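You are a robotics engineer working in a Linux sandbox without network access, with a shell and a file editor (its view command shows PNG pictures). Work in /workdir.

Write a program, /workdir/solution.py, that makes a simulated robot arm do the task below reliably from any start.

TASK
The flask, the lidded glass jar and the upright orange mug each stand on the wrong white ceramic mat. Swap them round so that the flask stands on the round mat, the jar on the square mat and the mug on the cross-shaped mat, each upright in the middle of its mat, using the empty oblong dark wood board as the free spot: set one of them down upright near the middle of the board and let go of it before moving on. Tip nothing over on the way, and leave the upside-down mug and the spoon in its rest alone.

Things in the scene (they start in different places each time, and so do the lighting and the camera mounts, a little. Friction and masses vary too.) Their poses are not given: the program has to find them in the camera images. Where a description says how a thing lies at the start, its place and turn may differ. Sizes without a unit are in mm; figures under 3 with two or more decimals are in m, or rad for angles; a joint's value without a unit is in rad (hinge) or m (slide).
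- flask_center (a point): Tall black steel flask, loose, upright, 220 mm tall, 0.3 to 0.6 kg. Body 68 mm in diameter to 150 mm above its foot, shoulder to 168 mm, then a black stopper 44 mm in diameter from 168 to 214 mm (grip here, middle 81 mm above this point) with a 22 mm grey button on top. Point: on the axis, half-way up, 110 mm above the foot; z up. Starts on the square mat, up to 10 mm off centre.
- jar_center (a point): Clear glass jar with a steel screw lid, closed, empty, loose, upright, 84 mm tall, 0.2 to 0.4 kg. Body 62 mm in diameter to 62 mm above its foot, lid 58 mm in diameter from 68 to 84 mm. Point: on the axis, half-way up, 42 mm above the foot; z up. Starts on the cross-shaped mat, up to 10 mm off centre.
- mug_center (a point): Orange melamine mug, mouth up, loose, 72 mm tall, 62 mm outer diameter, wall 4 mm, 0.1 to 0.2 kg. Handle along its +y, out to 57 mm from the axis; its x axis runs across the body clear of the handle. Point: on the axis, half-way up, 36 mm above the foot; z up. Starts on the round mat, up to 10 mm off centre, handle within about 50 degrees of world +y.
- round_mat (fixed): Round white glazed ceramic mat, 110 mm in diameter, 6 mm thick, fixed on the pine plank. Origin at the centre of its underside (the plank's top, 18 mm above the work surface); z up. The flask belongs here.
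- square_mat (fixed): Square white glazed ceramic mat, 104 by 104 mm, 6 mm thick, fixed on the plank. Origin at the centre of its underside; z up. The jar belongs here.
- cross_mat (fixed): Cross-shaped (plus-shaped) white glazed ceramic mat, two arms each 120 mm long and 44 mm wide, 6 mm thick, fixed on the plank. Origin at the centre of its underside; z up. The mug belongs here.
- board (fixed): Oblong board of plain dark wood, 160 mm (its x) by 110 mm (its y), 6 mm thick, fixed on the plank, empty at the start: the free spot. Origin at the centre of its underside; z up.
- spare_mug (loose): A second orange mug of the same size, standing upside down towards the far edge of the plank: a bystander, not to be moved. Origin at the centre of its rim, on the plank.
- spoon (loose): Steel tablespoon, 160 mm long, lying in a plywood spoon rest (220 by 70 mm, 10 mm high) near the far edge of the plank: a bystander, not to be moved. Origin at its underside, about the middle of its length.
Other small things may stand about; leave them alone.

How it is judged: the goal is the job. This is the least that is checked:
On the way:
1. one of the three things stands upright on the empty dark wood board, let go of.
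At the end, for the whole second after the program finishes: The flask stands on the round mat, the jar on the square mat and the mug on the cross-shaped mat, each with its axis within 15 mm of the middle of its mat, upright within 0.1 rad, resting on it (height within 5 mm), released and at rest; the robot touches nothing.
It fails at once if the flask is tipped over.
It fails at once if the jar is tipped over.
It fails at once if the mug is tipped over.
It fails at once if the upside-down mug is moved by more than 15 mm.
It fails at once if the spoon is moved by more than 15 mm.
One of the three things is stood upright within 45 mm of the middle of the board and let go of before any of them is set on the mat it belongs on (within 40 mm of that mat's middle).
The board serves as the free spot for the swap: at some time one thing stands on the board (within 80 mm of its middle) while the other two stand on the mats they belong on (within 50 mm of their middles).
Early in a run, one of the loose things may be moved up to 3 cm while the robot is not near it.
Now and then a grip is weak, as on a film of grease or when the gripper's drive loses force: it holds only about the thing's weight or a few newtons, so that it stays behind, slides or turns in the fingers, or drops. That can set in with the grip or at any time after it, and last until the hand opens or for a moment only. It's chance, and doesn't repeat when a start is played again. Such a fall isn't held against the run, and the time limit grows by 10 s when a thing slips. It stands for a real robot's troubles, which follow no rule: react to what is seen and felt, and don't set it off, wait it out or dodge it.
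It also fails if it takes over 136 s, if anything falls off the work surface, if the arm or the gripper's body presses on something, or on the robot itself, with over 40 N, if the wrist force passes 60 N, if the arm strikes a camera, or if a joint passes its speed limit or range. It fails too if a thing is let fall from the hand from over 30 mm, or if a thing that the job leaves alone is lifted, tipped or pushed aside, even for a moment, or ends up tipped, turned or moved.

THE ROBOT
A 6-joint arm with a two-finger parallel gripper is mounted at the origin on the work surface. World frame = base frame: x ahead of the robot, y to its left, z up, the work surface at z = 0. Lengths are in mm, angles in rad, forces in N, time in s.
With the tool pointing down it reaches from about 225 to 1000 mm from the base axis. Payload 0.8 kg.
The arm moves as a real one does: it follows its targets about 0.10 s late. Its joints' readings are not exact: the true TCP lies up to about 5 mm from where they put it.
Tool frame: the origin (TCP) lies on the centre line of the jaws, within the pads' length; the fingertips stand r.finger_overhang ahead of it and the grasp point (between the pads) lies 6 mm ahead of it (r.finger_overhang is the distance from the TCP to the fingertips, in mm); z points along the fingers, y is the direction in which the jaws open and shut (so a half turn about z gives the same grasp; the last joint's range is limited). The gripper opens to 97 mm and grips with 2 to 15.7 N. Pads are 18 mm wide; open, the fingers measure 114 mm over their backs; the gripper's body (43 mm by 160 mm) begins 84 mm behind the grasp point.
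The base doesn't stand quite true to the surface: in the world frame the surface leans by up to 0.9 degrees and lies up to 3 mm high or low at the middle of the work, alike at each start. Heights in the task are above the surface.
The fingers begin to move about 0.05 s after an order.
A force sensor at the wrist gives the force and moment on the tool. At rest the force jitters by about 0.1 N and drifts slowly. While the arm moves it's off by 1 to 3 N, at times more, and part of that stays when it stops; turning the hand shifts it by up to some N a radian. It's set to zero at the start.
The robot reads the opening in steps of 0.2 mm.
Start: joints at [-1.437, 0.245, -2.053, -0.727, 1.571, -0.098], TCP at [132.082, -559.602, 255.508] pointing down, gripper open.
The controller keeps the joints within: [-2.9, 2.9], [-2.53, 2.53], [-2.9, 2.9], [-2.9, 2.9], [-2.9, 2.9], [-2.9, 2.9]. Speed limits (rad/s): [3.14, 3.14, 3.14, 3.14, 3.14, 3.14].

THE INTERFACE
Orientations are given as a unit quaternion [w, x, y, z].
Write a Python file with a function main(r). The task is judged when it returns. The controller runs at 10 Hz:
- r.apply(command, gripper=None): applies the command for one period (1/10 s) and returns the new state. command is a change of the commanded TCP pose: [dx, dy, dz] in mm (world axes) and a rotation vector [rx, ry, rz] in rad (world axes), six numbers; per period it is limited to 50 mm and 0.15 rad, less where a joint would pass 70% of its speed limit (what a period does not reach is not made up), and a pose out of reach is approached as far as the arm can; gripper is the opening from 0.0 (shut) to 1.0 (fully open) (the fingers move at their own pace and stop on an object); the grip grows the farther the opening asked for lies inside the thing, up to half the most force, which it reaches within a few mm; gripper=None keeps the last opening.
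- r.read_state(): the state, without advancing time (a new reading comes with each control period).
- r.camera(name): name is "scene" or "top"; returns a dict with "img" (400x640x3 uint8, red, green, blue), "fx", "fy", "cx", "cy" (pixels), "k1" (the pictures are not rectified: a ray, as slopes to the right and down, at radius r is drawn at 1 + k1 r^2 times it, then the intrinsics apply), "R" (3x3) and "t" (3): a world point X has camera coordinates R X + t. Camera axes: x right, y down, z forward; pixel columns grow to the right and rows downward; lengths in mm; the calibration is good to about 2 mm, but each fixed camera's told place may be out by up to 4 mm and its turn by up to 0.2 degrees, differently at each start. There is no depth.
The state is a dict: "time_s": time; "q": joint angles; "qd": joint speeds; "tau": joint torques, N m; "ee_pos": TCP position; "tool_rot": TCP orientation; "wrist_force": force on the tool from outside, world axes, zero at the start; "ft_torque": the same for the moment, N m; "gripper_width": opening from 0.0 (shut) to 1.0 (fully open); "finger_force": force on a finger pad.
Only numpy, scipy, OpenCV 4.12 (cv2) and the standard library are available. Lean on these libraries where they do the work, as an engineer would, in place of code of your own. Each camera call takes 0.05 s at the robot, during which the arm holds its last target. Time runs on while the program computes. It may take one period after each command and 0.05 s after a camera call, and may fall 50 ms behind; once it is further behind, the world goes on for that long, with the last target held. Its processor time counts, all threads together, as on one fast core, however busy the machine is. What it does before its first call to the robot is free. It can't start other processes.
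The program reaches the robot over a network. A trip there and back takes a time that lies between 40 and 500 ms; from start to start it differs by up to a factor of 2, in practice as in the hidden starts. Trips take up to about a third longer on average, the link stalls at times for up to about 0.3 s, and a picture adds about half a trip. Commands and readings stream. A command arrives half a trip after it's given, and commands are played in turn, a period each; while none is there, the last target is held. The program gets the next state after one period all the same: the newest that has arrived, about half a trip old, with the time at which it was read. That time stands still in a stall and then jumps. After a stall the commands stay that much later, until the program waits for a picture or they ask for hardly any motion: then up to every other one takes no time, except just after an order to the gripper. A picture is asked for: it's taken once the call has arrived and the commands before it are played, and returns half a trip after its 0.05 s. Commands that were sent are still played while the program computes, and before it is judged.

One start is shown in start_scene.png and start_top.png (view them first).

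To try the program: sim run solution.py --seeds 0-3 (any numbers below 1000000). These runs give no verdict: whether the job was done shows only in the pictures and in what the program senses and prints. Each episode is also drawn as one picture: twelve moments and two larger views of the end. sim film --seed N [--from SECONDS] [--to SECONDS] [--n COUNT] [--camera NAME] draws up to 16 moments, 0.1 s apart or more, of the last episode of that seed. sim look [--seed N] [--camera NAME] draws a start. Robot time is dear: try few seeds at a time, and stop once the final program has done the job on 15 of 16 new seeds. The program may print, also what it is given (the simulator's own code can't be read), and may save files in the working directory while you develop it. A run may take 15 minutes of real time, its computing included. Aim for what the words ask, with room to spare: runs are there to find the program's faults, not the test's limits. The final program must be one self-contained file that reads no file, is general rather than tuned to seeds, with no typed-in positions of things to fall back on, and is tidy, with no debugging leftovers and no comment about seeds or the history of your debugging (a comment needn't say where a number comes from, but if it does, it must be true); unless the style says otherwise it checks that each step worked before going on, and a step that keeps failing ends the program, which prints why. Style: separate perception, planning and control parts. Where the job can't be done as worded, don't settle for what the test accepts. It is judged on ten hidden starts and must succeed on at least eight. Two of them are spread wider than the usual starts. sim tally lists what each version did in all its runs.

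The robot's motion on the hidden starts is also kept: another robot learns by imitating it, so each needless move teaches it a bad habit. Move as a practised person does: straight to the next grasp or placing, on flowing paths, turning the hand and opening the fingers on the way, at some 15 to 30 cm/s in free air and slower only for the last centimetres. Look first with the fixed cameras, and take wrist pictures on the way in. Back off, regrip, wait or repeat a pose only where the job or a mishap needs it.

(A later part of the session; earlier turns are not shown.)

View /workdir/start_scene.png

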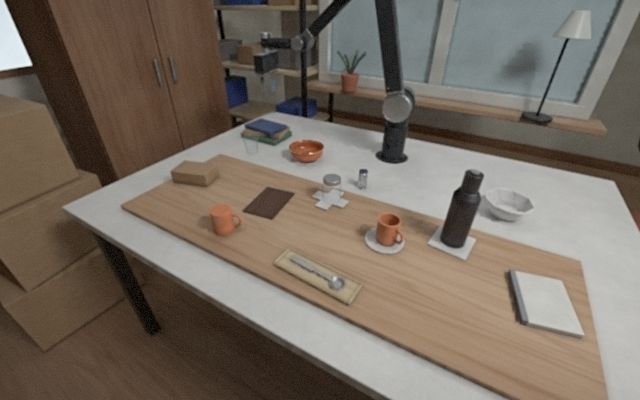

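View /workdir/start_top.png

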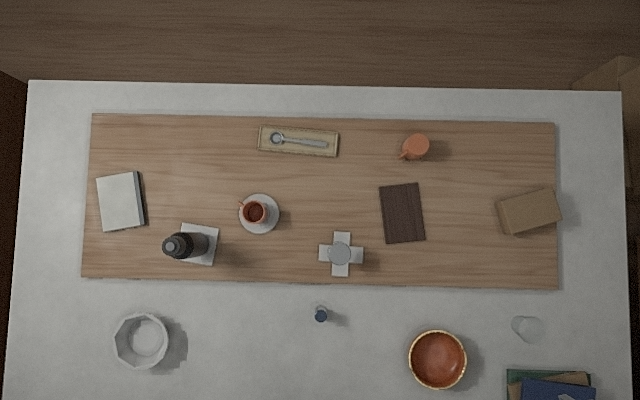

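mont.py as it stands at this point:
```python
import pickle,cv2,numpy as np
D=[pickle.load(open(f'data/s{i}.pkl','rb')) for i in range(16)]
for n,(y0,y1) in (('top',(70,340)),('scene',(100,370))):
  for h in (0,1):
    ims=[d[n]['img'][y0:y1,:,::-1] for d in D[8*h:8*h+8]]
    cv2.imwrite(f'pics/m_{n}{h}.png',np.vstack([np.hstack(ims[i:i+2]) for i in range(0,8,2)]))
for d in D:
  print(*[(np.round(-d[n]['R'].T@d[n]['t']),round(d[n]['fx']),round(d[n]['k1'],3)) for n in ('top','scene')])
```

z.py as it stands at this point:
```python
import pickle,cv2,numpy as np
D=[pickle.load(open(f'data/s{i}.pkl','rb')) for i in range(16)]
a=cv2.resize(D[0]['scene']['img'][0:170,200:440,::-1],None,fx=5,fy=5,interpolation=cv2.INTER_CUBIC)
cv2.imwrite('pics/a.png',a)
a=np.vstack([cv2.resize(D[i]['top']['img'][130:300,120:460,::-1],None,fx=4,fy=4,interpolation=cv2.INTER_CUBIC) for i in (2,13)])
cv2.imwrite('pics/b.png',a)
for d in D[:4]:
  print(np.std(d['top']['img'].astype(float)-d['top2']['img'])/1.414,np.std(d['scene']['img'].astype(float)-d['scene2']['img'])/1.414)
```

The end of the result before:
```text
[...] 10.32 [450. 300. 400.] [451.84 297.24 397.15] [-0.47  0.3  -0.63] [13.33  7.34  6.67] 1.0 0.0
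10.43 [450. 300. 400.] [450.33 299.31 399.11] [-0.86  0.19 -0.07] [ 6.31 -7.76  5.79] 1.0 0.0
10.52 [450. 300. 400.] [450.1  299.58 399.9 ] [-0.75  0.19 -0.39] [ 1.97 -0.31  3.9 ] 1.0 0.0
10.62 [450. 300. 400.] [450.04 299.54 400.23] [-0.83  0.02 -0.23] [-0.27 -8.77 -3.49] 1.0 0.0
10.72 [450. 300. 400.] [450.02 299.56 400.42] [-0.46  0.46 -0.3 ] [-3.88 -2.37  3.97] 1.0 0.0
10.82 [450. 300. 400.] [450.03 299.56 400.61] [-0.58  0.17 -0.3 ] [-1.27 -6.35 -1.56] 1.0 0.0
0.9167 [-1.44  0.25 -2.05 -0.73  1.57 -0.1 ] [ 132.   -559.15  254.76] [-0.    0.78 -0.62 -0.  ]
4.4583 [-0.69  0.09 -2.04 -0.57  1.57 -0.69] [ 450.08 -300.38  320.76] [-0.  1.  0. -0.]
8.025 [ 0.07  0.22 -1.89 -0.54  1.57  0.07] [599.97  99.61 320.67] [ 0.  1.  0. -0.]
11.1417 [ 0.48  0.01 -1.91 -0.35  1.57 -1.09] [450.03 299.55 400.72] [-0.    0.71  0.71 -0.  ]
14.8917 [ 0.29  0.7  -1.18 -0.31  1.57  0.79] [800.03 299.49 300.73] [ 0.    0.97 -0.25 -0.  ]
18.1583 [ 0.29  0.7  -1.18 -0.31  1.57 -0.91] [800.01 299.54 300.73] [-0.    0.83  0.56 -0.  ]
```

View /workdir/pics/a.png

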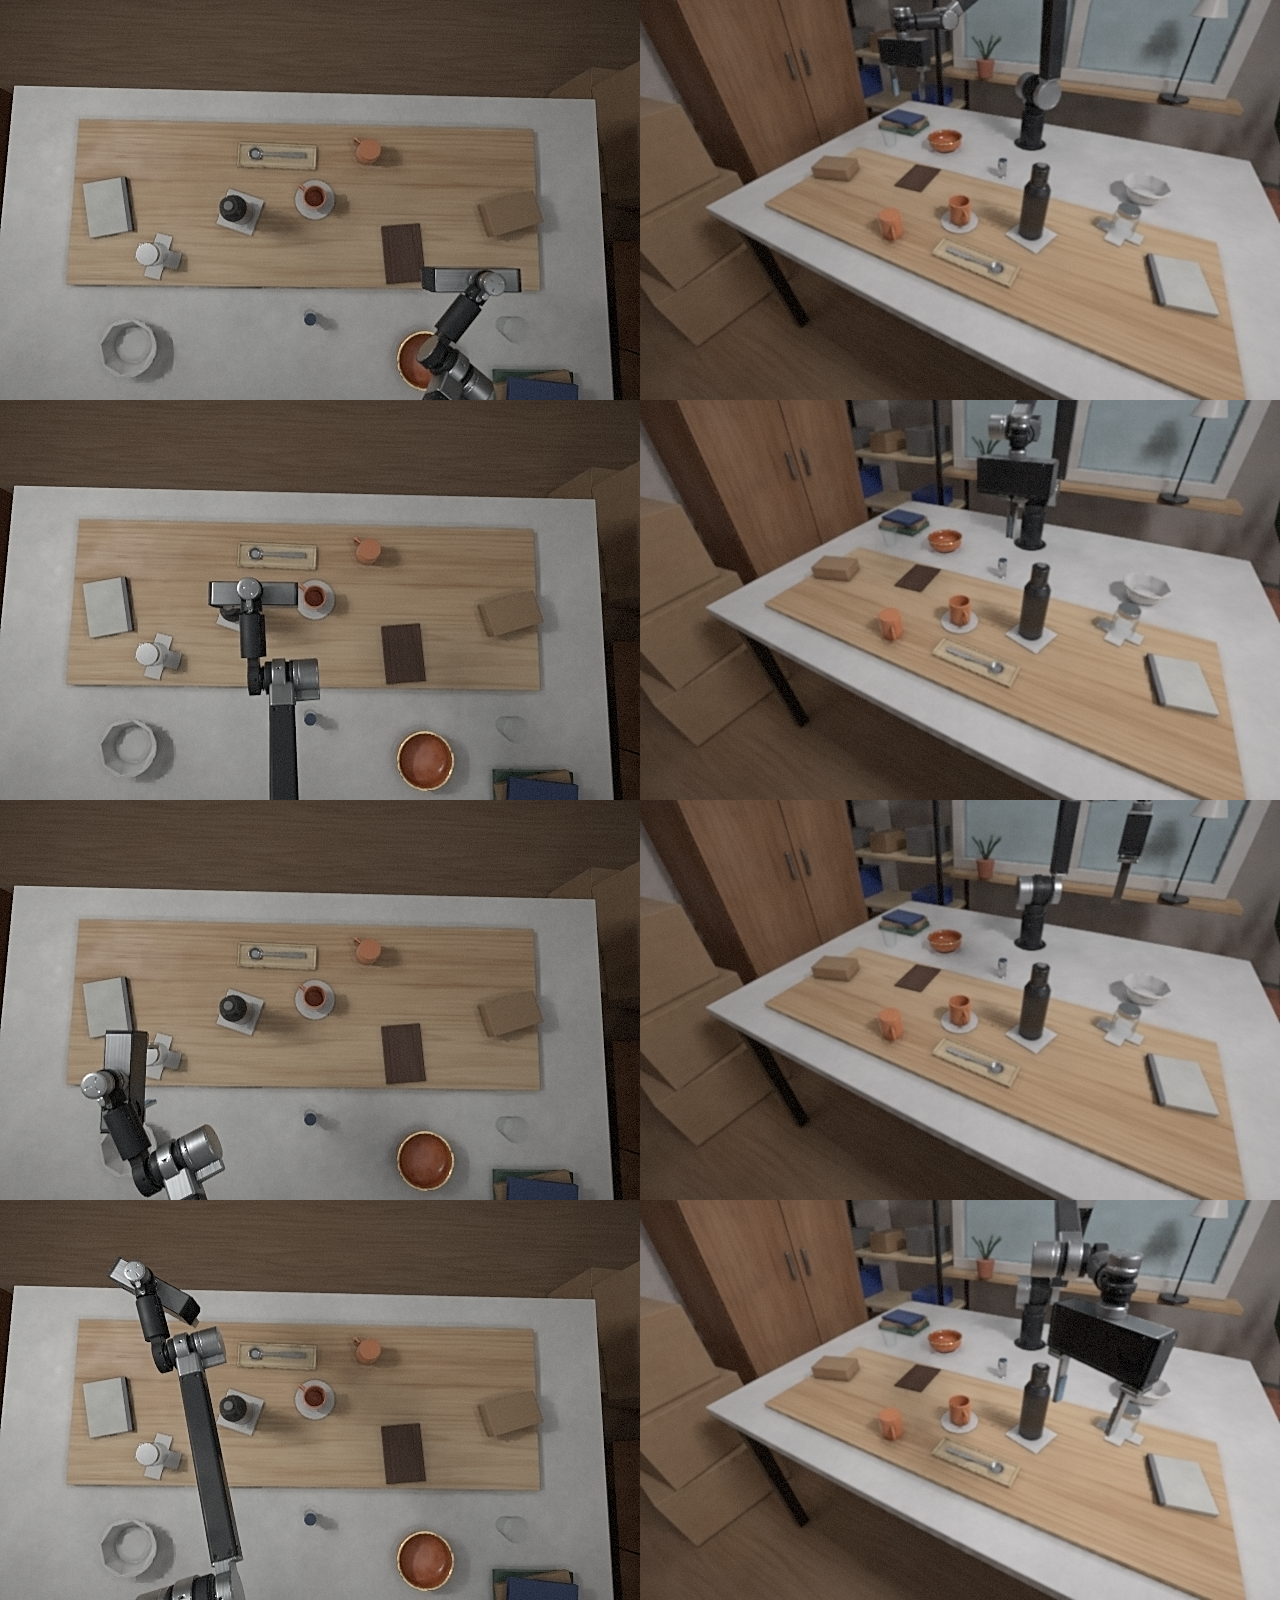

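```bash
cd /workdir; cat > kin.py <<'E'
import pickle,numpy as np,cv2
np.set_printoptions(precision=2,suppress=True,linewidth=200)
log,pics=pickle.load(open('/workdir/data/arm.pkl','rb'))
q=np.array([s['q'] for p,s in log]);P=np.array([s['ee_pos'] for p,s in log])
k=np.abs([s['qd'] for p,s in log]).max(1)<0.02;q=q[k];P=P[k]
rr=P[:,0]*np.cos(q[:,0])+P[:,1]*np.sin(q[:,0]);lat=-P[:,0]*np.sin(q[:,0])+P[:,1]*np.cos(q[:,0])
a=q[:,1];b=a-q[:,2];o=np.ones(len(a))
A=np.r_[np.c_[np.sin(a),np.sin(b),o,0*o],np.c_[np.cos(a),np.cos(b),0*o,o]]
x,res,*_=np.linalg.lstsq(A,np.r_[rr,P[:,2]],rcond=None);print(x,res,lat.mean(),lat.std())
def pr(c,X):
    v=np.asarray(X)@c['R'].T+c['t'];u=v[...,:2]/v[...,2:];u=u*(1+c['k1']*(u**2).sum(-1,keepdims=True));return u*[c['fx'],c['fy']]+[c['cx'],c['cy']]
out=[]
for i,box in ((1,(200,0)),(4,(370,10)),(5,(370,10))):
  t,c,s=pics[i];im=cv2.resize(c['img'][box[1]:box[1]+230,box[0]:box[0]+190,::-1],None,fx=3.5,fy=3.5,interpolation=cv2.INTER_CUBIC)
  im=(255*(im/255.)**0.7).astype(np.uint8)
  rad=np.array([np.cos(s['q'][0]),np.sin(s['q'][0]),0])
  for off in (0,-x[2]):
   for h in range(-20,280,20):
    u=(pr(c,s['ee_pos']+[0,0,h]+off*rad)-box+.5)*3.5; cv2.circle(im,tuple(u.astype(int)),2,(0,0,255) if h%100 else (0,255,0),-1)
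  out.append(im)
cv2.imwrite('pics/a.png',np.hstack(out))
E
python3 kin.py
```

View /workdir/pics/a.png

```text
[490.75 409.92 146.54  51.6 ] [0.94] 56.479462287264546 0.003962100098767779
```

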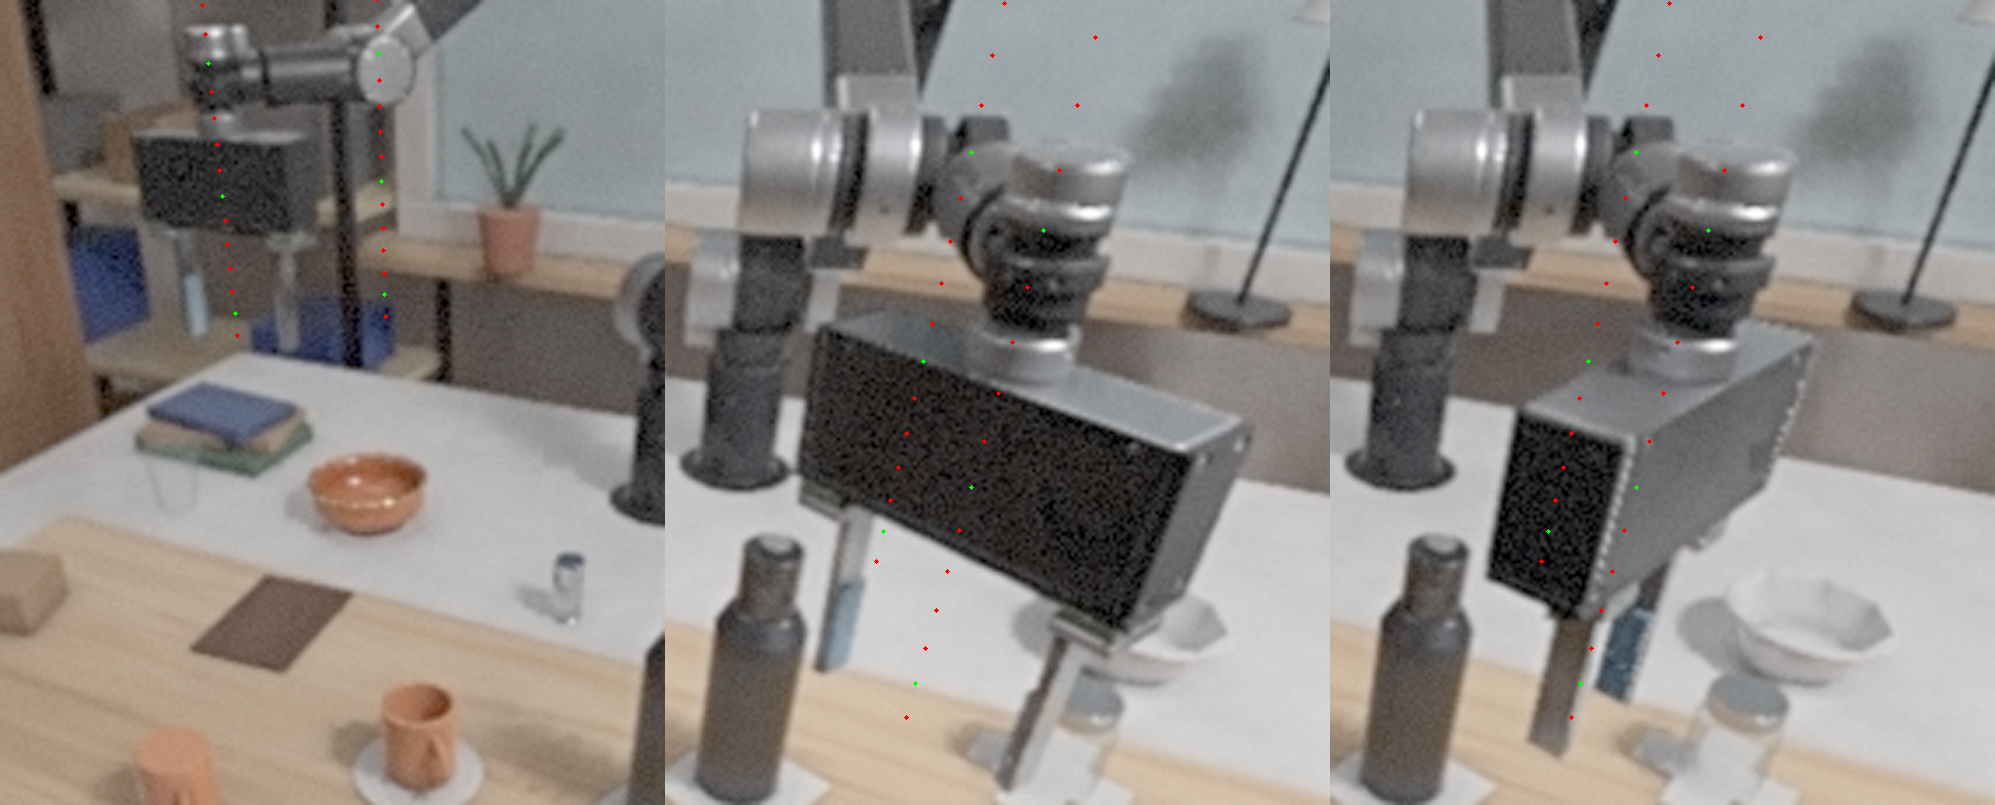

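```bash
cd /workdir; mkdir -p src; cat > src/a_model.py <<'E'
"""Swap the flask, the jar and the mug onto their own mats, by way of the free board.

The parts, in order: models, perception, planning, control, and the job itself.
Lengths are in mm and angles in rad. Everything is worked out in the surface frame (the
world frame levelled to the work surface). A hand pose is [x, y, z, yaw] of the TCP with the
fingers pointing down; the jaws shut along the direction yaw + 90 degrees.
"""
import itertools
from dataclasses import dataclass

import cv2
import numpy as np
from scipy.ndimage import map_coordinates, uniform_filter1d
from scipy.spatial.transform import Rotation

# ======================================================================================
# Models
# ======================================================================================

# How the work surface stands to the base: world = SURFACE_TURN @ point + SURFACE_SHIFT.
SURFACE_TURN = Rotation.from_rotvec([0.0, 0.0, 0.0]).as_matrix()
SURFACE_SHIFT = np.array([0.0, 0.0, 0.0])

PLANK_TOP = 18.0
MAT_TOP = 24.0
FULL_OPENING = 97.0
FINGERTIP = 17.0  # how far the fingertips stand ahead of the TCP


class JobFailed(Exception):
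    """A step cannot be done; the message says why."""


@dataclass(frozen=True)
class Kind:
    """The shape of a loose thing, how it is gripped and where it belongs."""
    name: str
    start: str
    home: str
    colour: str
    walls: tuple  # cylinders: (radius, bottom, top)
    rings: tuple  # circular edges that show in a picture: (radius, height)
    grip_width: float
    grip_height: float  # of the TCP above the foot
    reach: float  # from the axis to its outermost part

    @property
    def height(self):
        return self.walls[-1][2]


FLASK = Kind("flask", "square", "round", "black", ((34, 0, 156), (22, 156, 214), (11, 214, 220)),
             ((34, 0), (34, 150), (22, 214), (11, 220)), 44, 197, 34)
JAR = Kind("jar", "cross", "square", "grey", ((31, 0, 62), (29, 68, 84)),
           ((31, 0), (29, 68), (29, 84)), 62, 64, 31)
MUG = Kind("mug", "round", "cross", "orange", ((31, 0, 72),),
           ((31, 0), (31, 72), (27, 72)), 62, 65, 57)
KINDS = (FLASK, JAR, MUG)


def rectangle(length, width):
    return np.array([(1, 1), (-1, 1), (-1, -1), (1, -1)]) * (length / 2, width / 2)


def heading(angle):
    return np.stack([np.cos(angle), np.sin(angle)], -1)


def turned(points, angle):
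    c, s = np.cos(angle), np.sin(angle)
    return points @ np.array([[c, s], [-s, c]])


def at_height(xy, z):
    xy = np.asarray(xy, float)
    return np.concatenate([xy, np.broadcast_to(z, xy.shape[:-1])[..., None]], -1)


def wrapped(angle, period=2 * np.pi):
    return (angle + period / 2) % period - period / 2


# The fixed spots: (outline, anticlockwise; the turn after which it looks the same).
SPOTS = {
    "round": (55 * heading(np.arange(32) * np.pi / 16), 0.0),
    "square": (rectangle(104, 104), np.pi / 2),
    "cross": (np.vstack([turned(np.array([(60, -22), (60, 22), (22, 22)]), k * np.pi / 2)
                         for k in range(4)]), np.pi / 2),
    "board": (rectangle(160, 110), np.pi),
}


@dataclass
class Thing:
    """Where a loose thing is believed to stand."""
    kind: Kind
    xy: np.ndarray
    foot: float = MAT_TOP
    handle: float = None  # the direction of the mug's handle

    def cylinders(self):
        """Rows of (x, y, radius, bottom, top) that enclose it."""
        rows = [(*self.xy, r, self.foot + z0, self.foot + z1) for r, z0, z1 in self.kind.walls]
        if self.handle is not None:
            rows.append((*(self.xy + 44 * heading(self.handle)), 13, self.foot, self.foot + 66))
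        return np.array(rows)


# Boxes about the TCP, as (low corner, high corner). The hand's turn with its yaw; the wrist's
# turn with the first joint, x pointing away from the base.
HAND_BOXES = np.array([((-10, 30, -FINGERTIP), (10, 57, 72)), ((-10, -57, -FINGERTIP), (10, -30, 72)),
                       ((-22, -80, 70), (22, 80, 147))])
WRIST_BOXES = np.array([((-147, -25, 160), (25, 25, 225)), ((-177, -115, 159), (-117, 25, 219))])
SHOULDER_HEIGHT, UPPER_ARM, FOREARM = 240.0, 491.0, 410.0
WRIST_OFFSET = np.array([-146.5, -56.5, 188.0])  # from the TCP to the end of the forearm


def first_joint(xy):
    """The angle of the first joint that brings the TCP over xy."""
    x, y = xy[..., 0], xy[..., 1]
    return np.arctan2(y, x) + np.arcsin(WRIST_OFFSET[1] / np.maximum(np.hypot(x, y), 100))


def arm_parts(pose):
    """The arm at a hand pose, as the corner points of convex parts."""
    def corners(box):
        return np.array(list(itertools.product(*np.transpose(box))), float)

    def placed(points, angle):
        return at_height(turned(points[..., :2], angle), points[..., 2]) + pose[:3]

    swing = first_joint(pose[:2])
    wrist = placed(WRIST_OFFSET, swing)
    out, up = np.hypot(*wrist[:2]), wrist[2] - SHOULDER_HEIGHT
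    span = np.hypot(out, up)
    cosine = (UPPER_ARM ** 2 + span ** 2 - FOREARM ** 2) / (2 * UPPER_ARM * span)
    rise = np.arctan2(up, out) + np.arccos(np.clip(cosine, -1, 1))
    elbow = at_height(UPPER_ARM * np.cos(rise) * heading(swing), SHOULDER_HEIGHT + UPPER_ARM * np.sin(rise))
    cube = corners(((-25,) * 3, (25,) * 3))
    return ([placed(corners(box), pose[3]) for box in HAND_BOXES]
            + [placed(corners(box), swing) for box in WRIST_BOXES]
            + [np.vstack([wrist + cube, elbow + cube]), elbow + 2.5 * cube])


E
cat > src/b_perc.py <<'E'
# ======================================================================================
# Perception
# ======================================================================================

MAP_ORIGIN = np.array([150.0, -850.0])  # the bird's-eye map: rows along x, columns along y
MAP_SHAPE = (190, 425)
MAP_STEP = 4.0


def grid(radius, step):
    """Offsets that fill a disc."""
    ticks = np.arange(-(radius // step), radius // step + 1) * step
    offsets = np.stack(np.meshgrid(ticks, ticks), -1).reshape(-1, 2)
    return offsets[np.hypot(*offsets.T) <= radius]


def unit(vectors):
    return vectors / np.maximum(np.linalg.norm(vectors, axis=-1, keepdims=True), 1e-9)


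def ramp(values, low, high):
    return np.clip((values - low) / (high - low), 0, 1)


def sample(image, pixels):
    return cv2.remap(image, np.atleast_3d(pixels).astype(np.float32), None, cv2.INTER_LINEAR)


class Camera:
    """The geometry of a fixed camera, in the surface frame."""

    def __init__(self, name, shot):
        self.name = name
        self.turn = np.asarray(shot["R"]) @ SURFACE_TURN
        self.shift = np.asarray(shot["R"]) @ SURFACE_SHIFT + shot["t"]
        self.place = -self.turn.T @ self.shift
        self.focal = np.array([shot["fx"], shot["fy"]])
        self.centre = np.array([shot["cx"], shot["cy"]])
        self.k1 = shot["k1"]
        self.shape = shot["img"].shape[:2]

    def project(self, points):
        local = points @ self.turn.T + self.shift
        slope = np.clip(local[..., :2] / np.maximum(local[..., 2:], 1), -1.8, 1.8)
        return slope * (1 + self.k1 * (slope ** 2).sum(-1, keepdims=True)) * self.focal + self.centre

    def cover(self, parts, margin=1):
        """A mask of the pixels behind convex parts."""
        mask = np.zeros(self.shape, np.uint8)
        for part in parts:
            cv2.fillConvexPoly(mask, cv2.convexHull(self.project(part).round().astype(np.int32)), 1)
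        return cv2.dilate(mask, np.ones((2 * margin + 1,) * 2, np.uint8))

    def hidden(self, thing, others, pose):
        """A mask of the pixels where the arm or another thing may hide this one."""
        def distance(t):
            return np.hypot(*(t.xy - self.place[:2]))

        parts = arm_parts(pose)
        for other in others:
            if distance(other) < distance(thing):
                parts += solid_parts(other)
        return self.cover(parts, 2)

    def outline(self, thing):
        """Points on the edges that a thing shows to this camera, and their tangents."""
        kind, eye = thing.kind, self.place - at_height(thing.xy, thing.foot)
        angles = np.arange(28) * 2 * np.pi / 28
        points = [at_height(r * heading(angles), z) for r, z in kind.rings]
        tangents = [at_height(heading(angles + np.pi / 2), 0)] * len(points)
        distance = np.hypot(*eye[:2])
        for (r, z0, z1), side in itertools.product(kind.walls, (-1, 1)):
            count = int((z1 - z0) * distance / np.linalg.norm(eye) / 6)
            angle = np.arctan2(eye[1], eye[0]) + side * np.arccos(r / max(distance, r))
            heights = z0 + (z1 - z0) * (np.arange(count) + 0.5) / max(count, 1)
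            points.append(at_height(np.tile(r * heading(angle), (count, 1)), heights))
            tangents.append(np.tile((0.0, 0.0, 1.0), (count, 1)))
        points, tangents = np.vstack(points), np.vstack(tangents)
        rays = points[:, None] + unit(eye - points)[:, None] * np.arange(3, 240, 5)[:, None]
        radii, heights = np.hypot(rays[..., 0], rays[..., 1]), rays[..., 2]
        shown = np.ones(len(points), bool)
        for r, z0, z1 in kind.walls:
            shown &= ~((radii < r - 0.5) & (heights > z0) & (heights < z1)).any(1)
        return points[shown] + at_height(thing.xy, thing.foot), tangents[shown]

    def share_shown(self, thing, others, pose):
        """How much of a thing's outline is in plain view with the hand at a pose."""
        pixels = self.project(self.outline(thing)[0])
        return sample(1 - self.hidden(thing, others, pose), pixels[None]).mean()


def solid_parts(thing):
    circle = heading(np.arange(12) * np.pi / 6)
    return [np.vstack([at_height((x, y) + r * circle, z) for z in (z0, z1)])
            for x, y, r, z0, z1 in thing.cylinders()]


class View:
    """One picture, as edge and colour evidence. Colours are measured against the plank's."""

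    def __init__(self, camera, image):
        self.camera = camera
        red, green, blue = cv2.split(np.log(cv2.GaussianBlur(image.astype(np.float32), (0, 0), 0.7) + 12))
        self.tones = cv2.merge([(red + green + blue) / 3, red - blue, red - green])  # light, warm, red
        gx, gy = (cv2.Sobel(self.tones, cv2.CV_32F, *order, scale=1 / 8) for order in ((1, 0), (0, 1)))
        weights = np.array([[1, 1.5, 1.5]], np.float32)
        self.tensor = cv2.merge([cv2.transform(g, weights) for g in (gx * gx, gx * gy, gy * gy)])
        self.wood = None

    def bird_eye(self, image):
        cells = np.moveaxis(np.indices(MAP_SHAPE), 0, -1)
        return sample(image, self.camera.project(at_height(MAP_ORIGIN + MAP_STEP * cells, MAT_TOP - 3)))

    def learn_wood(self, plank):
        points = at_height(MAP_ORIGIN + MAP_STEP * np.argwhere(plank)[::23], PLANK_TOP)
        self.wood = np.median(sample(self.tones, self.camera.project(points)[None])[0], axis=0)

    def likeness(self, colour, tones):
        """From 0 to 1: how well tones match a colour."""
        light, warm, red = np.moveaxis(tones - self.wood, -1, 0)
        if colour == "orange":
            return ramp(red, 0.12, 0.28)
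        if colour == "dark":
            return ramp(-light, 0.15, 0.55) * ramp(red, -0.17, -0.09) * ramp(-red, -0.3, -0.2)
        grey = ramp(-warm, 0.12, 0.3)
        return ramp(-warm, 0.0, 0.2) * ramp(-light, 0.1, 0.6) if colour == "black" else grey

    def shifted_pixels(self, points, offsets):
        """Where points are drawn when moved sideways by each of the offsets."""
        pixels = self.camera.project(points)
        slopes = np.stack([self.camera.project(points + axis) - pixels for axis in np.eye(3)[:2]])
        return (pixels + np.tensordot(offsets, slopes, 1)).astype(np.float32)

    def edges(self, points, tangents, pixels):
        """From 0 to 1: how clear an edge runs along each point's tangent at its pixels."""
        tx, ty = unit(self.camera.project(points + tangents) - self.camera.project(points)).T.astype(np.float32)
        xx, xy, yy = np.moveaxis(sample(self.tensor, pixels), -1, 0)
        across = np.sqrt(np.maximum((yy - xx) * (tx * tx - ty * ty) - 4 * xy * tx * ty, 0))
        return across / (across + 0.05)


@dataclass
class Survey:
    """The fixed part of the scene."""
    spots: dict  # name: (x, y, turn)
    plank: np.ndarray  # a mask on the bird's-eye map
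    room: np.ndarray  # on the map: the distance to the nearest bystander or edge of the plank

    def middle(self, name):
        return self.spots[name][:2]

    def room_at(self, xy):
        return map_coordinates(self.room, np.moveaxis((xy - MAP_ORIGIN) / MAP_STEP, -1, 0), order=1)

    def floor_at(self, xy):
        """The height at which a thing at xy stands."""
        for name, (x, y, turn) in self.spots.items():
            outline = turned(SPOTS[name][0], turn).astype(np.float32)
            if cv2.pointPolygonTest(outline, (xy[0] - x, xy[1] - y), True) > -5:
                return MAT_TOP
        return PLANK_TOP


def map_polygon(xy):
    """Points as fixed-point pixels of the bird's-eye map, for drawing with shift=4."""
    return ((xy - MAP_ORIGIN) / MAP_STEP * 16)[:, ::-1].round().astype(np.int32)


def find_plank(view):
    warm = cv2.GaussianBlur(view.bird_eye(view.tones)[..., 1], (0, 0), 1)
    level = np.uint8(255 * ramp(warm, *np.percentile(warm, (5, 85))))
    mask = cv2.threshold(level, 0, 1, cv2.THRESH_OTSU)[1]
    mask = cv2.morphologyEx(mask, cv2.MORPH_OPEN, np.ones((5, 5), np.uint8))
    outline = max(cv2.findContours(mask, cv2.RETR_EXTERNAL, cv2.CHAIN_APPROX_SIMPLE)[0], key=cv2.contourArea)
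    return cv2.fillConvexPoly(np.zeros_like(mask), cv2.convexHull(outline), 1)


def spot_outline(name, place):
    """Points about every 8 mm round a spot, and their tangents."""
    corners = turned(SPOTS[name][0], place[2]) + place[:2]
    points, tangents = [], []
    for a, b in zip(corners, np.roll(corners, -1, 0)):
        count = max(1, int(np.hypot(*(b - a)) / 8))
        points += [a + (b - a) * (k + 0.5) / count for k in range(count)]
        tangents += [unit(b - a)] * count
    return at_height(points, MAT_TOP - 3), at_height(tangents, 0)


def fit_spot(view, name, place, radius, turns):
    """Slide and turn a spot's outline onto the picture's edges: (score, place)."""
    best, offsets = (-1.0, place), grid(radius, radius / 4)
    for turn in turns if SPOTS[name][1] else (0.0,):
        points, tangents = spot_outline(name, place + (0, 0, turn))
        scores = view.edges(points, tangents, view.shifted_pixels(points, offsets)).mean(1)
        if scores.max() > best[0]:
            best = scores.max(), place + (*offsets[scores.argmax()], turn)
    return best


def spot_candidates(view, name, plank, tones):
    """The likeliest places of a spot, by its colour and outline: [(score, place)]."""
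    outline, symmetry = SPOTS[name]
    evidence = view.likeness("dark" if name == "board" else "grey", tones).astype(np.float32)
    turns = np.arange(0, max(symmetry, 0.01), np.pi / 18)
    maps = []
    for turn in turns:
        shape = np.zeros((53, 53), np.uint8)
        cv2.fillPoly(shape, [map_polygon(turned(outline, turn) + MAP_ORIGIN + 26 * MAP_STEP)], 1, shift=4)
        brush = cv2.getStructuringElement(cv2.MORPH_ELLIPSE, (7, 7))
        inner, outer = shape - cv2.erode(shape, brush), cv2.dilate(shape, brush) - shape
        maps.append(cv2.filter2D(evidence, -1, inner / inner.sum() - outer / outer.sum()))
    maps = np.array(maps)
    match, found = maps.max(0) * plank, []
    for _ in range(3):
        row, column = np.unravel_index(match.argmax(), match.shape)
        place = np.array([*(MAP_ORIGIN + MAP_STEP * np.array([row, column])), turns[maps[:, row, column].argmax()]])
        edge, place = fit_spot(view, name, place, 8, np.linspace(-0.12, 0.12, 5))
        found.append((edge + match[row, column], place))
        cv2.circle(match, (int(column), int(row)), 15, 0, -1)
    return found


def find_spots(view, plank):
    """The places of the three mats and the board, no two of them overlapping."""
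    tones = view.bird_eye(view.tones)
    choices = [choice for choice in itertools.product(*(spot_candidates(view, n, plank, tones) for n in SPOTS))
               if all(np.hypot(*(a[1] - b[1])[:2]) > 95 for a, b in itertools.combinations(choice, 2))]
    best = max(choices, key=lambda choice: sum(score for score, _ in choice), default=None)
    if best is None or min(score for score, _ in best) < 0.6:
        raise JobFailed("the three mats and the board were not all found")
    return {name: fit_spot(view, name, place, 2, np.linspace(-0.04, 0.04, 5))[1]
            for name, (_, place) in zip(SPOTS, best)}


def find_room(view, plank, spots, things):
    """For each cell of the map, the distance to the nearest bystander or edge of the plank."""
    tones = view.bird_eye(view.tones)
    odd = np.uint8(np.maximum(view.likeness("orange", tones), view.likeness("grey", tones)) > 0.8)
    known = view.bird_eye(view.camera.cover([part for thing in things for part in solid_parts(thing)]))
    for name, place in spots.items():
        cv2.fillPoly(known, [map_polygon(turned(SPOTS[name][0], place[2]) + place[:2])], 1, shift=4)
    odd = cv2.morphologyEx(odd & (1 - cv2.dilate(known, np.ones((7, 7), np.uint8))), cv2.MORPH_OPEN,
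                           np.ones((3, 3), np.uint8))
    return MAP_STEP * cv2.distanceTransform(plank & (1 - odd), cv2.DIST_L2, 5)


def thing_scores(view, hidden, thing, offsets):
    """For a thing moved by each offset: how well its visible part matches, and how much that is."""
    kind = thing.kind
    points, tangents = view.camera.outline(thing)
    pixels = view.shifted_pixels(points, offsets)
    shown = sample(1 - hidden, pixels).astype(np.float32)
    edge = (view.edges(points, tangents, pixels) * shown).sum(1) / (shown.sum(1) + 4)
    levels = [(r - 7, z) for r, z in kind.rings if r > 20 and (z > 0 or kind is not JAR)]
    inside = np.vstack([at_height(thing.xy + r * heading(np.arange(10) * np.pi / 5), thing.foot + z)
                        for r, z in levels])
    pixels = view.shifted_pixels(inside, offsets)
    seen = sample(1 - hidden, pixels).astype(np.float32)
    colour = (view.likeness(kind.colour, sample(view.tones, pixels)) * seen).sum(1) / (seen.sum(1) + 1)
    return edge * (0.3 + 0.7 * colour), shown.mean(1)


def find_thing(views, thing, others, pose, offsets):
    """Search offsets about a thing's last place: (place, match from 0 to 1, share of it seen)."""
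    masks = [view.camera.hidden(thing, others, pose) for view in views]
    trial = Thing(thing.kind, thing.xy, thing.foot)
    for offsets in (offsets, grid(4, 1), grid(1, 0.5)):
        scores, shares = np.moveaxis([thing_scores(v, m, trial, offsets) for v, m in zip(views, masks)], 1, 0)
        best = ((scores * shares).sum(0) / (shares.sum(0) + 0.15)).argmax()
        trial.xy = trial.xy + offsets[best]
    share = shares[:, best].sum()
    return trial.xy, scores[:, best] @ shares[:, best] / max(share, 1e-6), share


def find_handle(views, mug, others, pose):
    """The direction of the mug's handle, or None if it does not show."""
    angles = np.arange(120) * np.pi / 60
    loop = np.array([(38, 58), (44, 57), (50, 53), (53, 45), (53, 36), (53, 27), (48, 18), (40, 15)])
    points = at_height(mug.xy + heading(angles)[:, None] * loop[:, :1], mug.foot + loop[:, 1])
    hits = counts = 0
    for view in views:
        body = view.camera.cover(solid_parts(Thing(MUG, mug.xy, mug.foot)))
        pixels = view.camera.project(points)
        shown = sample(1 - (body | view.camera.hidden(mug, others, pose)), pixels)
        hits = hits + (view.likeness("orange", sample(view.tones, pixels)) * shown).sum(1)
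        counts = counts + shown.sum(1)
    scores = uniform_filter1d(hits / (counts + 3), 5, mode="wrap")
    return angles[scores.argmax()] if scores.max() > 0.2 else None


E
cat > tp.py <<'E'
import pickle,time,sys,glob
exec(open('src/a_model.py').read()+open('src/b_perc.py').read())
np.set_printoptions(precision=1,suppress=True,linewidth=200)
cv2.setNumThreads(1)
pose=np.array([132,-560,255,-1.34]);tiles=[];rows=[]
for i in range(16):
    d=pickle.load(open(f'data/s{i}.pkl','rb'));t0=time.process_time()
    V=[View(Camera(n,d[n]),d[n]['img']) for n in('top','scene')]
    plank=find_plank(V[0]);[v.learn_wood(plank) for v in V]
    spots=find_spots(V[0],plank);t1=time.process_time()
    th=[Thing(k,spots[k.start][:2]) for k in KINDS];msg=''
    for t in th:
        o=[x for x in th if x is not t]
        t.xy,sc,sh=find_thing(V[:1],t,o,pose,grid(44,2.5))
        b,sc2,sh2=find_thing(V[1:],t,o,pose,grid(44,2.5))
        msg+=f' | {t.kind.name} {t.xy-spots[t.kind.start][:2]} {sc:.2f} sc {b-t.xy} {sc2:.2f} {sh2:.1f}'
    th[2].handle=find_handle(V[:1],th[2],th[:2],pose)
    room=find_room(V[0],plank,spots,th);t2=time.process_time()
    print(i,f'{t1-t0:.2f} {t2-t1:.2f}',msg,th[2].handle)
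    tones=V[0].bird_eye(V[0].tones)
    print('    ',[[round(float(s),2) for s,_ in spot_candidates(V[0],n,plank,tones)] for n in SPOTS])
    for n,p in spots.items():
        s,q=fit_spot(V[1],n,p,16,[0]);s,q=fit_spot(V[1],n,q,3,[0]);rows.append((i,*p[:2],*q[:2],s,*V[0].camera.place,*V[1].camera.place))
    im=d['top']['img'][:,:,::-1];im=cv2.resize(im,None,fx=2,fy=2,interpolation=cv2.INTER_CUBIC)
    pts=[spot_outline(n,p)[0] for n,p in spots.items()]+[V[0].camera.outline(t)[0] for t in th]+[at_height([th[2].xy+r*heading(th[2].handle or 0) for r in (40,50,60,70)],80)]
    for u in V[0].camera.project(np.vstack(pts)): im[int(u[1]*2+1),int(u[0]*2+1)]=(0,255,0)
    for u in V[0].camera.project(at_height(MAP_ORIGIN+4*np.argwhere((room>0)&(room<5)),21)): im[int(u[1]*2+1),int(u[0]*2+1)]=(255,0,0)
    tiles.append(im[210:610,200:1100])
cv2.imwrite('pics/a.png',np.vstack([np.hstack(tiles[i:i+2]) for i in range(0,8,2)]))
cv2.imwrite('pics/b.png',np.vstack([np.hstack(tiles[i:i+2]) for i in range(8,16,2)]))
np.save('data/tri.npy',np.array(rows))
E
python3 tp.py
```

View /workdir/pics/a.png

```text
0 1.16 0.09  | flask [-21.5 -41. ] 0.08 sc [12.5 -2.5] 0.03 1.0 | jar [-1.5  3.5] 0.45 sc [-15.   -6.5] 0.33 1.0 | mug [ -4.5 -20. ] 0.22 sc [-16.   12.5] 0.13 1.0 None
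     [[1.06, 0.73, 0.79], [1.15, 1.22, 0.74], [1.38, 0.79, 0.55], [1.57, 0.66, 0.71]]
1 1.12 0.09  | flask [ -1. -43.] 0.07 sc [29.5 -3.5] 0.03 1.0 | jar [0.  7.5] 0.44 sc [ 1. -9.] 0.25 1.0 | mug [14.5  3.5] 0.22 sc [ -9. -16.] 0.14 1.0 None
     [[0.94, 0.77, 0.61], [1.12, 1.14, 0.74], [1.25, 0.7, 0.55], [1.55, 0.7, 0.65]]
2 0.88 0.09  | flask [-1.5 -4. ] 0.66 sc [-6.5  0.5] 0.58 1.0 | jar [7.  2.5] 0.55 sc [-5.5 -1. ] 0.35 1.0 | mug [0.5 2.5] 0.68 sc [-4.  4.] 0.55 1.0 None
     [[1.12, 1.18, 0.74], [1.09, 1.23, 0.76], [1.29, 0.83, 0.59], [1.57, 0.69, 0.7]]
3 0.91 0.09  | flask [-26.5 -35. ] 0.09 sc [36.5 -4. ] 0.03 1.0 | jar [-4.5 -2. ] 0.43 sc [0.5 1. ] 0.35 1.0 | mug [11.   9.5] 0.21 sc [-13.5 -11. ] 0.14 1.0 None
     [[0.78, 0.93, 0.6], [1.16, 1.06, 0.75], [1.18, 0.71, 0.56], [1.58, 0.72, 0.98]]
4 0.92 0.10  | flask [  3. -46.] 0.07 sc [38.5 14.5] 0.03 1.0 | jar [ 2. -7.] 0.46 sc [-6.5  1. ] 0.45 1.0 | mug [2. 5.] 0.62 sc [2.  0.5] 0.43 1.0 None
     [[1.07, 0.77, 1.11], [1.2, 1.19, 0.78], [1.33, 0.88, 0.59], [1.39, 0.65, 0.69]]
5 0.87 0.09  | flask [2.5 0.5] 0.63 sc [-1.5 -6.5] 0.48 1.0 | jar [ 3. -7.] 0.46 sc [-2. -9.] 0.20 1.0 | mug [-4.  7.] 0.64 sc [-4.5 -3.5] 0.65 1.0 0.8901179185171081
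     [[0.75, 0.94, 1.08], [0.95, 1.07, 0.7], [1.16, 0.76, 0.45], [1.51, 0.64, 0.63]]
6 0.89 0.09  | flask [ 7. -1.] 0.51 sc [3.  1.5] 0.45 1.0 | jar [-4.  -2.5] 0.35 sc [2.5 1.5] 0.35 1.0 | mug [-4.5  5.5] 0.49 sc [-4.5 -0.5] 0.34 1.0 None
     [[0.86, 0.62, 0.93], [0.92, 1.02, 0.58], [1.1, 0.65, 0.46], [1.55, 0.7, 0.72]]
7 0.92 0.09  | flask [3.5 1. ] 0.64 sc [0.5 2. ] 0.46 1.0 | jar [-1.5 -4. ] 0.42 sc [2. 2.] 0.32 1.0 | mug [ 0.  -2.5] 0.73 sc [-3. -1.] 0.39 1.0 None
     [[1.15, 1.01, 0.7], [0.96, 1.19, 0.8], [1.31, 0.78, 0.48], [1.55, 0.77, 0.67]]
8 0.88 0.09  | flask [2. 8.] 0.70 sc [-5.5  1. ] 0.53 1.0 | jar [ 1.5 -3.5] 0.48 sc [-9.5 -5.5] 0.19 1.0 | mug [1.5 6.5] 0.61 sc [-6.5  2.5] 0.46 1.0 None
     [[1.11, 0.76, 1.16], [1.19, 1.32, 0.78], [1.29, 0.83, 0.58], [1.62, 0.77, 0.68]]
9 0.86 0.09  | flask [-26. -36.] 0.08 sc [26.5 -5. ] 0.03 1.0 | jar [9.5 4.5] 0.57 sc [-10.   -1.5] 0.36 1.0 | mug [  4.5 -14.5] 0.22 sc [-20.   8.] 0.14 1.0 None
     [[1.04, 0.77, 0.74], [1.11, 1.23, 0.71], [1.33, 0.79, 0.54], [1.65, 0.72, 0.65]]
10 0.86 0.09  | flask [-3.   0.5] 0.52 sc [-0.5  3.5] 0.47 1.0 | jar [-3.   6.5] 0.49 sc [-4.5 -1.5] 0.27 1.0 | mug [-1.5  1. ] 0.65 sc [-1.   1.5] 0.39 1.0 None
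     [[1.15, 0.95, 0.72], [1.03, 1.11, 0.68], [1.35, 0.75, 0.49], [1.39, 0.87, 0.64]]
11 0.92 0.09  | flask [-2.  0.] 0.60 sc [ 0.5 -2. ] 0.54 1.0 | jar [ 2. -2.] 0.41 sc [-1.  -0.5] 0.39 1.0 | mug [-1.   5.5] 0.77 sc [ 3.5 -2.5] 0.57 1.0 None
     [[1.19, 0.89, 0.66], [1.1, 1.13, 0.77], [1.38, 0.75, 0.54], [1.65, 0.73, 0.7]]
12 0.86 0.09  | flask [-3. -1.] 0.65 sc [-1. -2.] 0.41 1.0 | jar [6.5 4. ] 0.40 sc [0. 1.] 0.34 1.0 | mug [-1.  0.] 0.64 sc [2.  1.5] 0.61 1.0 None
     [[1.11, 0.73, 1.1], [1.17, 0.98, 0.68], [1.28, 0.75, 0.45], [1.46, 0.63, 0.58]]
13 0.88 0.09  | flask [  2.5 -45. ] 0.07 sc [30.   7.5] 0.04 1.0 | jar [9.5 3.5] 0.48 sc [-10.5  -3. ] 0.34 1.0 | mug [22.  2.] 0.21 sc [-25.5 -11. ] 0.14 1.0 None
     [[0.96, 0.72, 0.65], [0.95, 1.11, 0.67], [1.16, 0.65, 0.47], [1.02, 0.66, 0.48]]
14 0.91 0.10  | flask [ 8.  -0.5] 0.63 sc [ 0.  -2.5] 0.47 1.0 | jar [3.  1.5] 0.43 sc [-6.5 -4.5] 0.31 1.0 | mug [-4.5  3. ] 0.75 sc [-1.5 -1. ] 0.45 1.0 None
     [[0.9, 1.1, 0.69], [1.12, 1.17, 0.67], [1.25, 0.77, 0.53], [1.55, 0.76, 0.65]]
15 0.87 0.09  | flask [  1. -42.] 0.07 sc [20.5 -0.5] 0.03 1.0 | jar [-3.  3.] 0.35 sc [-2.5  1. ] 0.37 1.0 | mug [ 17.5 -21. ] 0.19 sc [-17.   29.5] 0.14 1.0 None
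     [[0.7, 0.56, 0.68], [0.99, 0.92, 0.63], [1.05, 0.45, 0.44], [1.5, 0.66, 0.66]]
```

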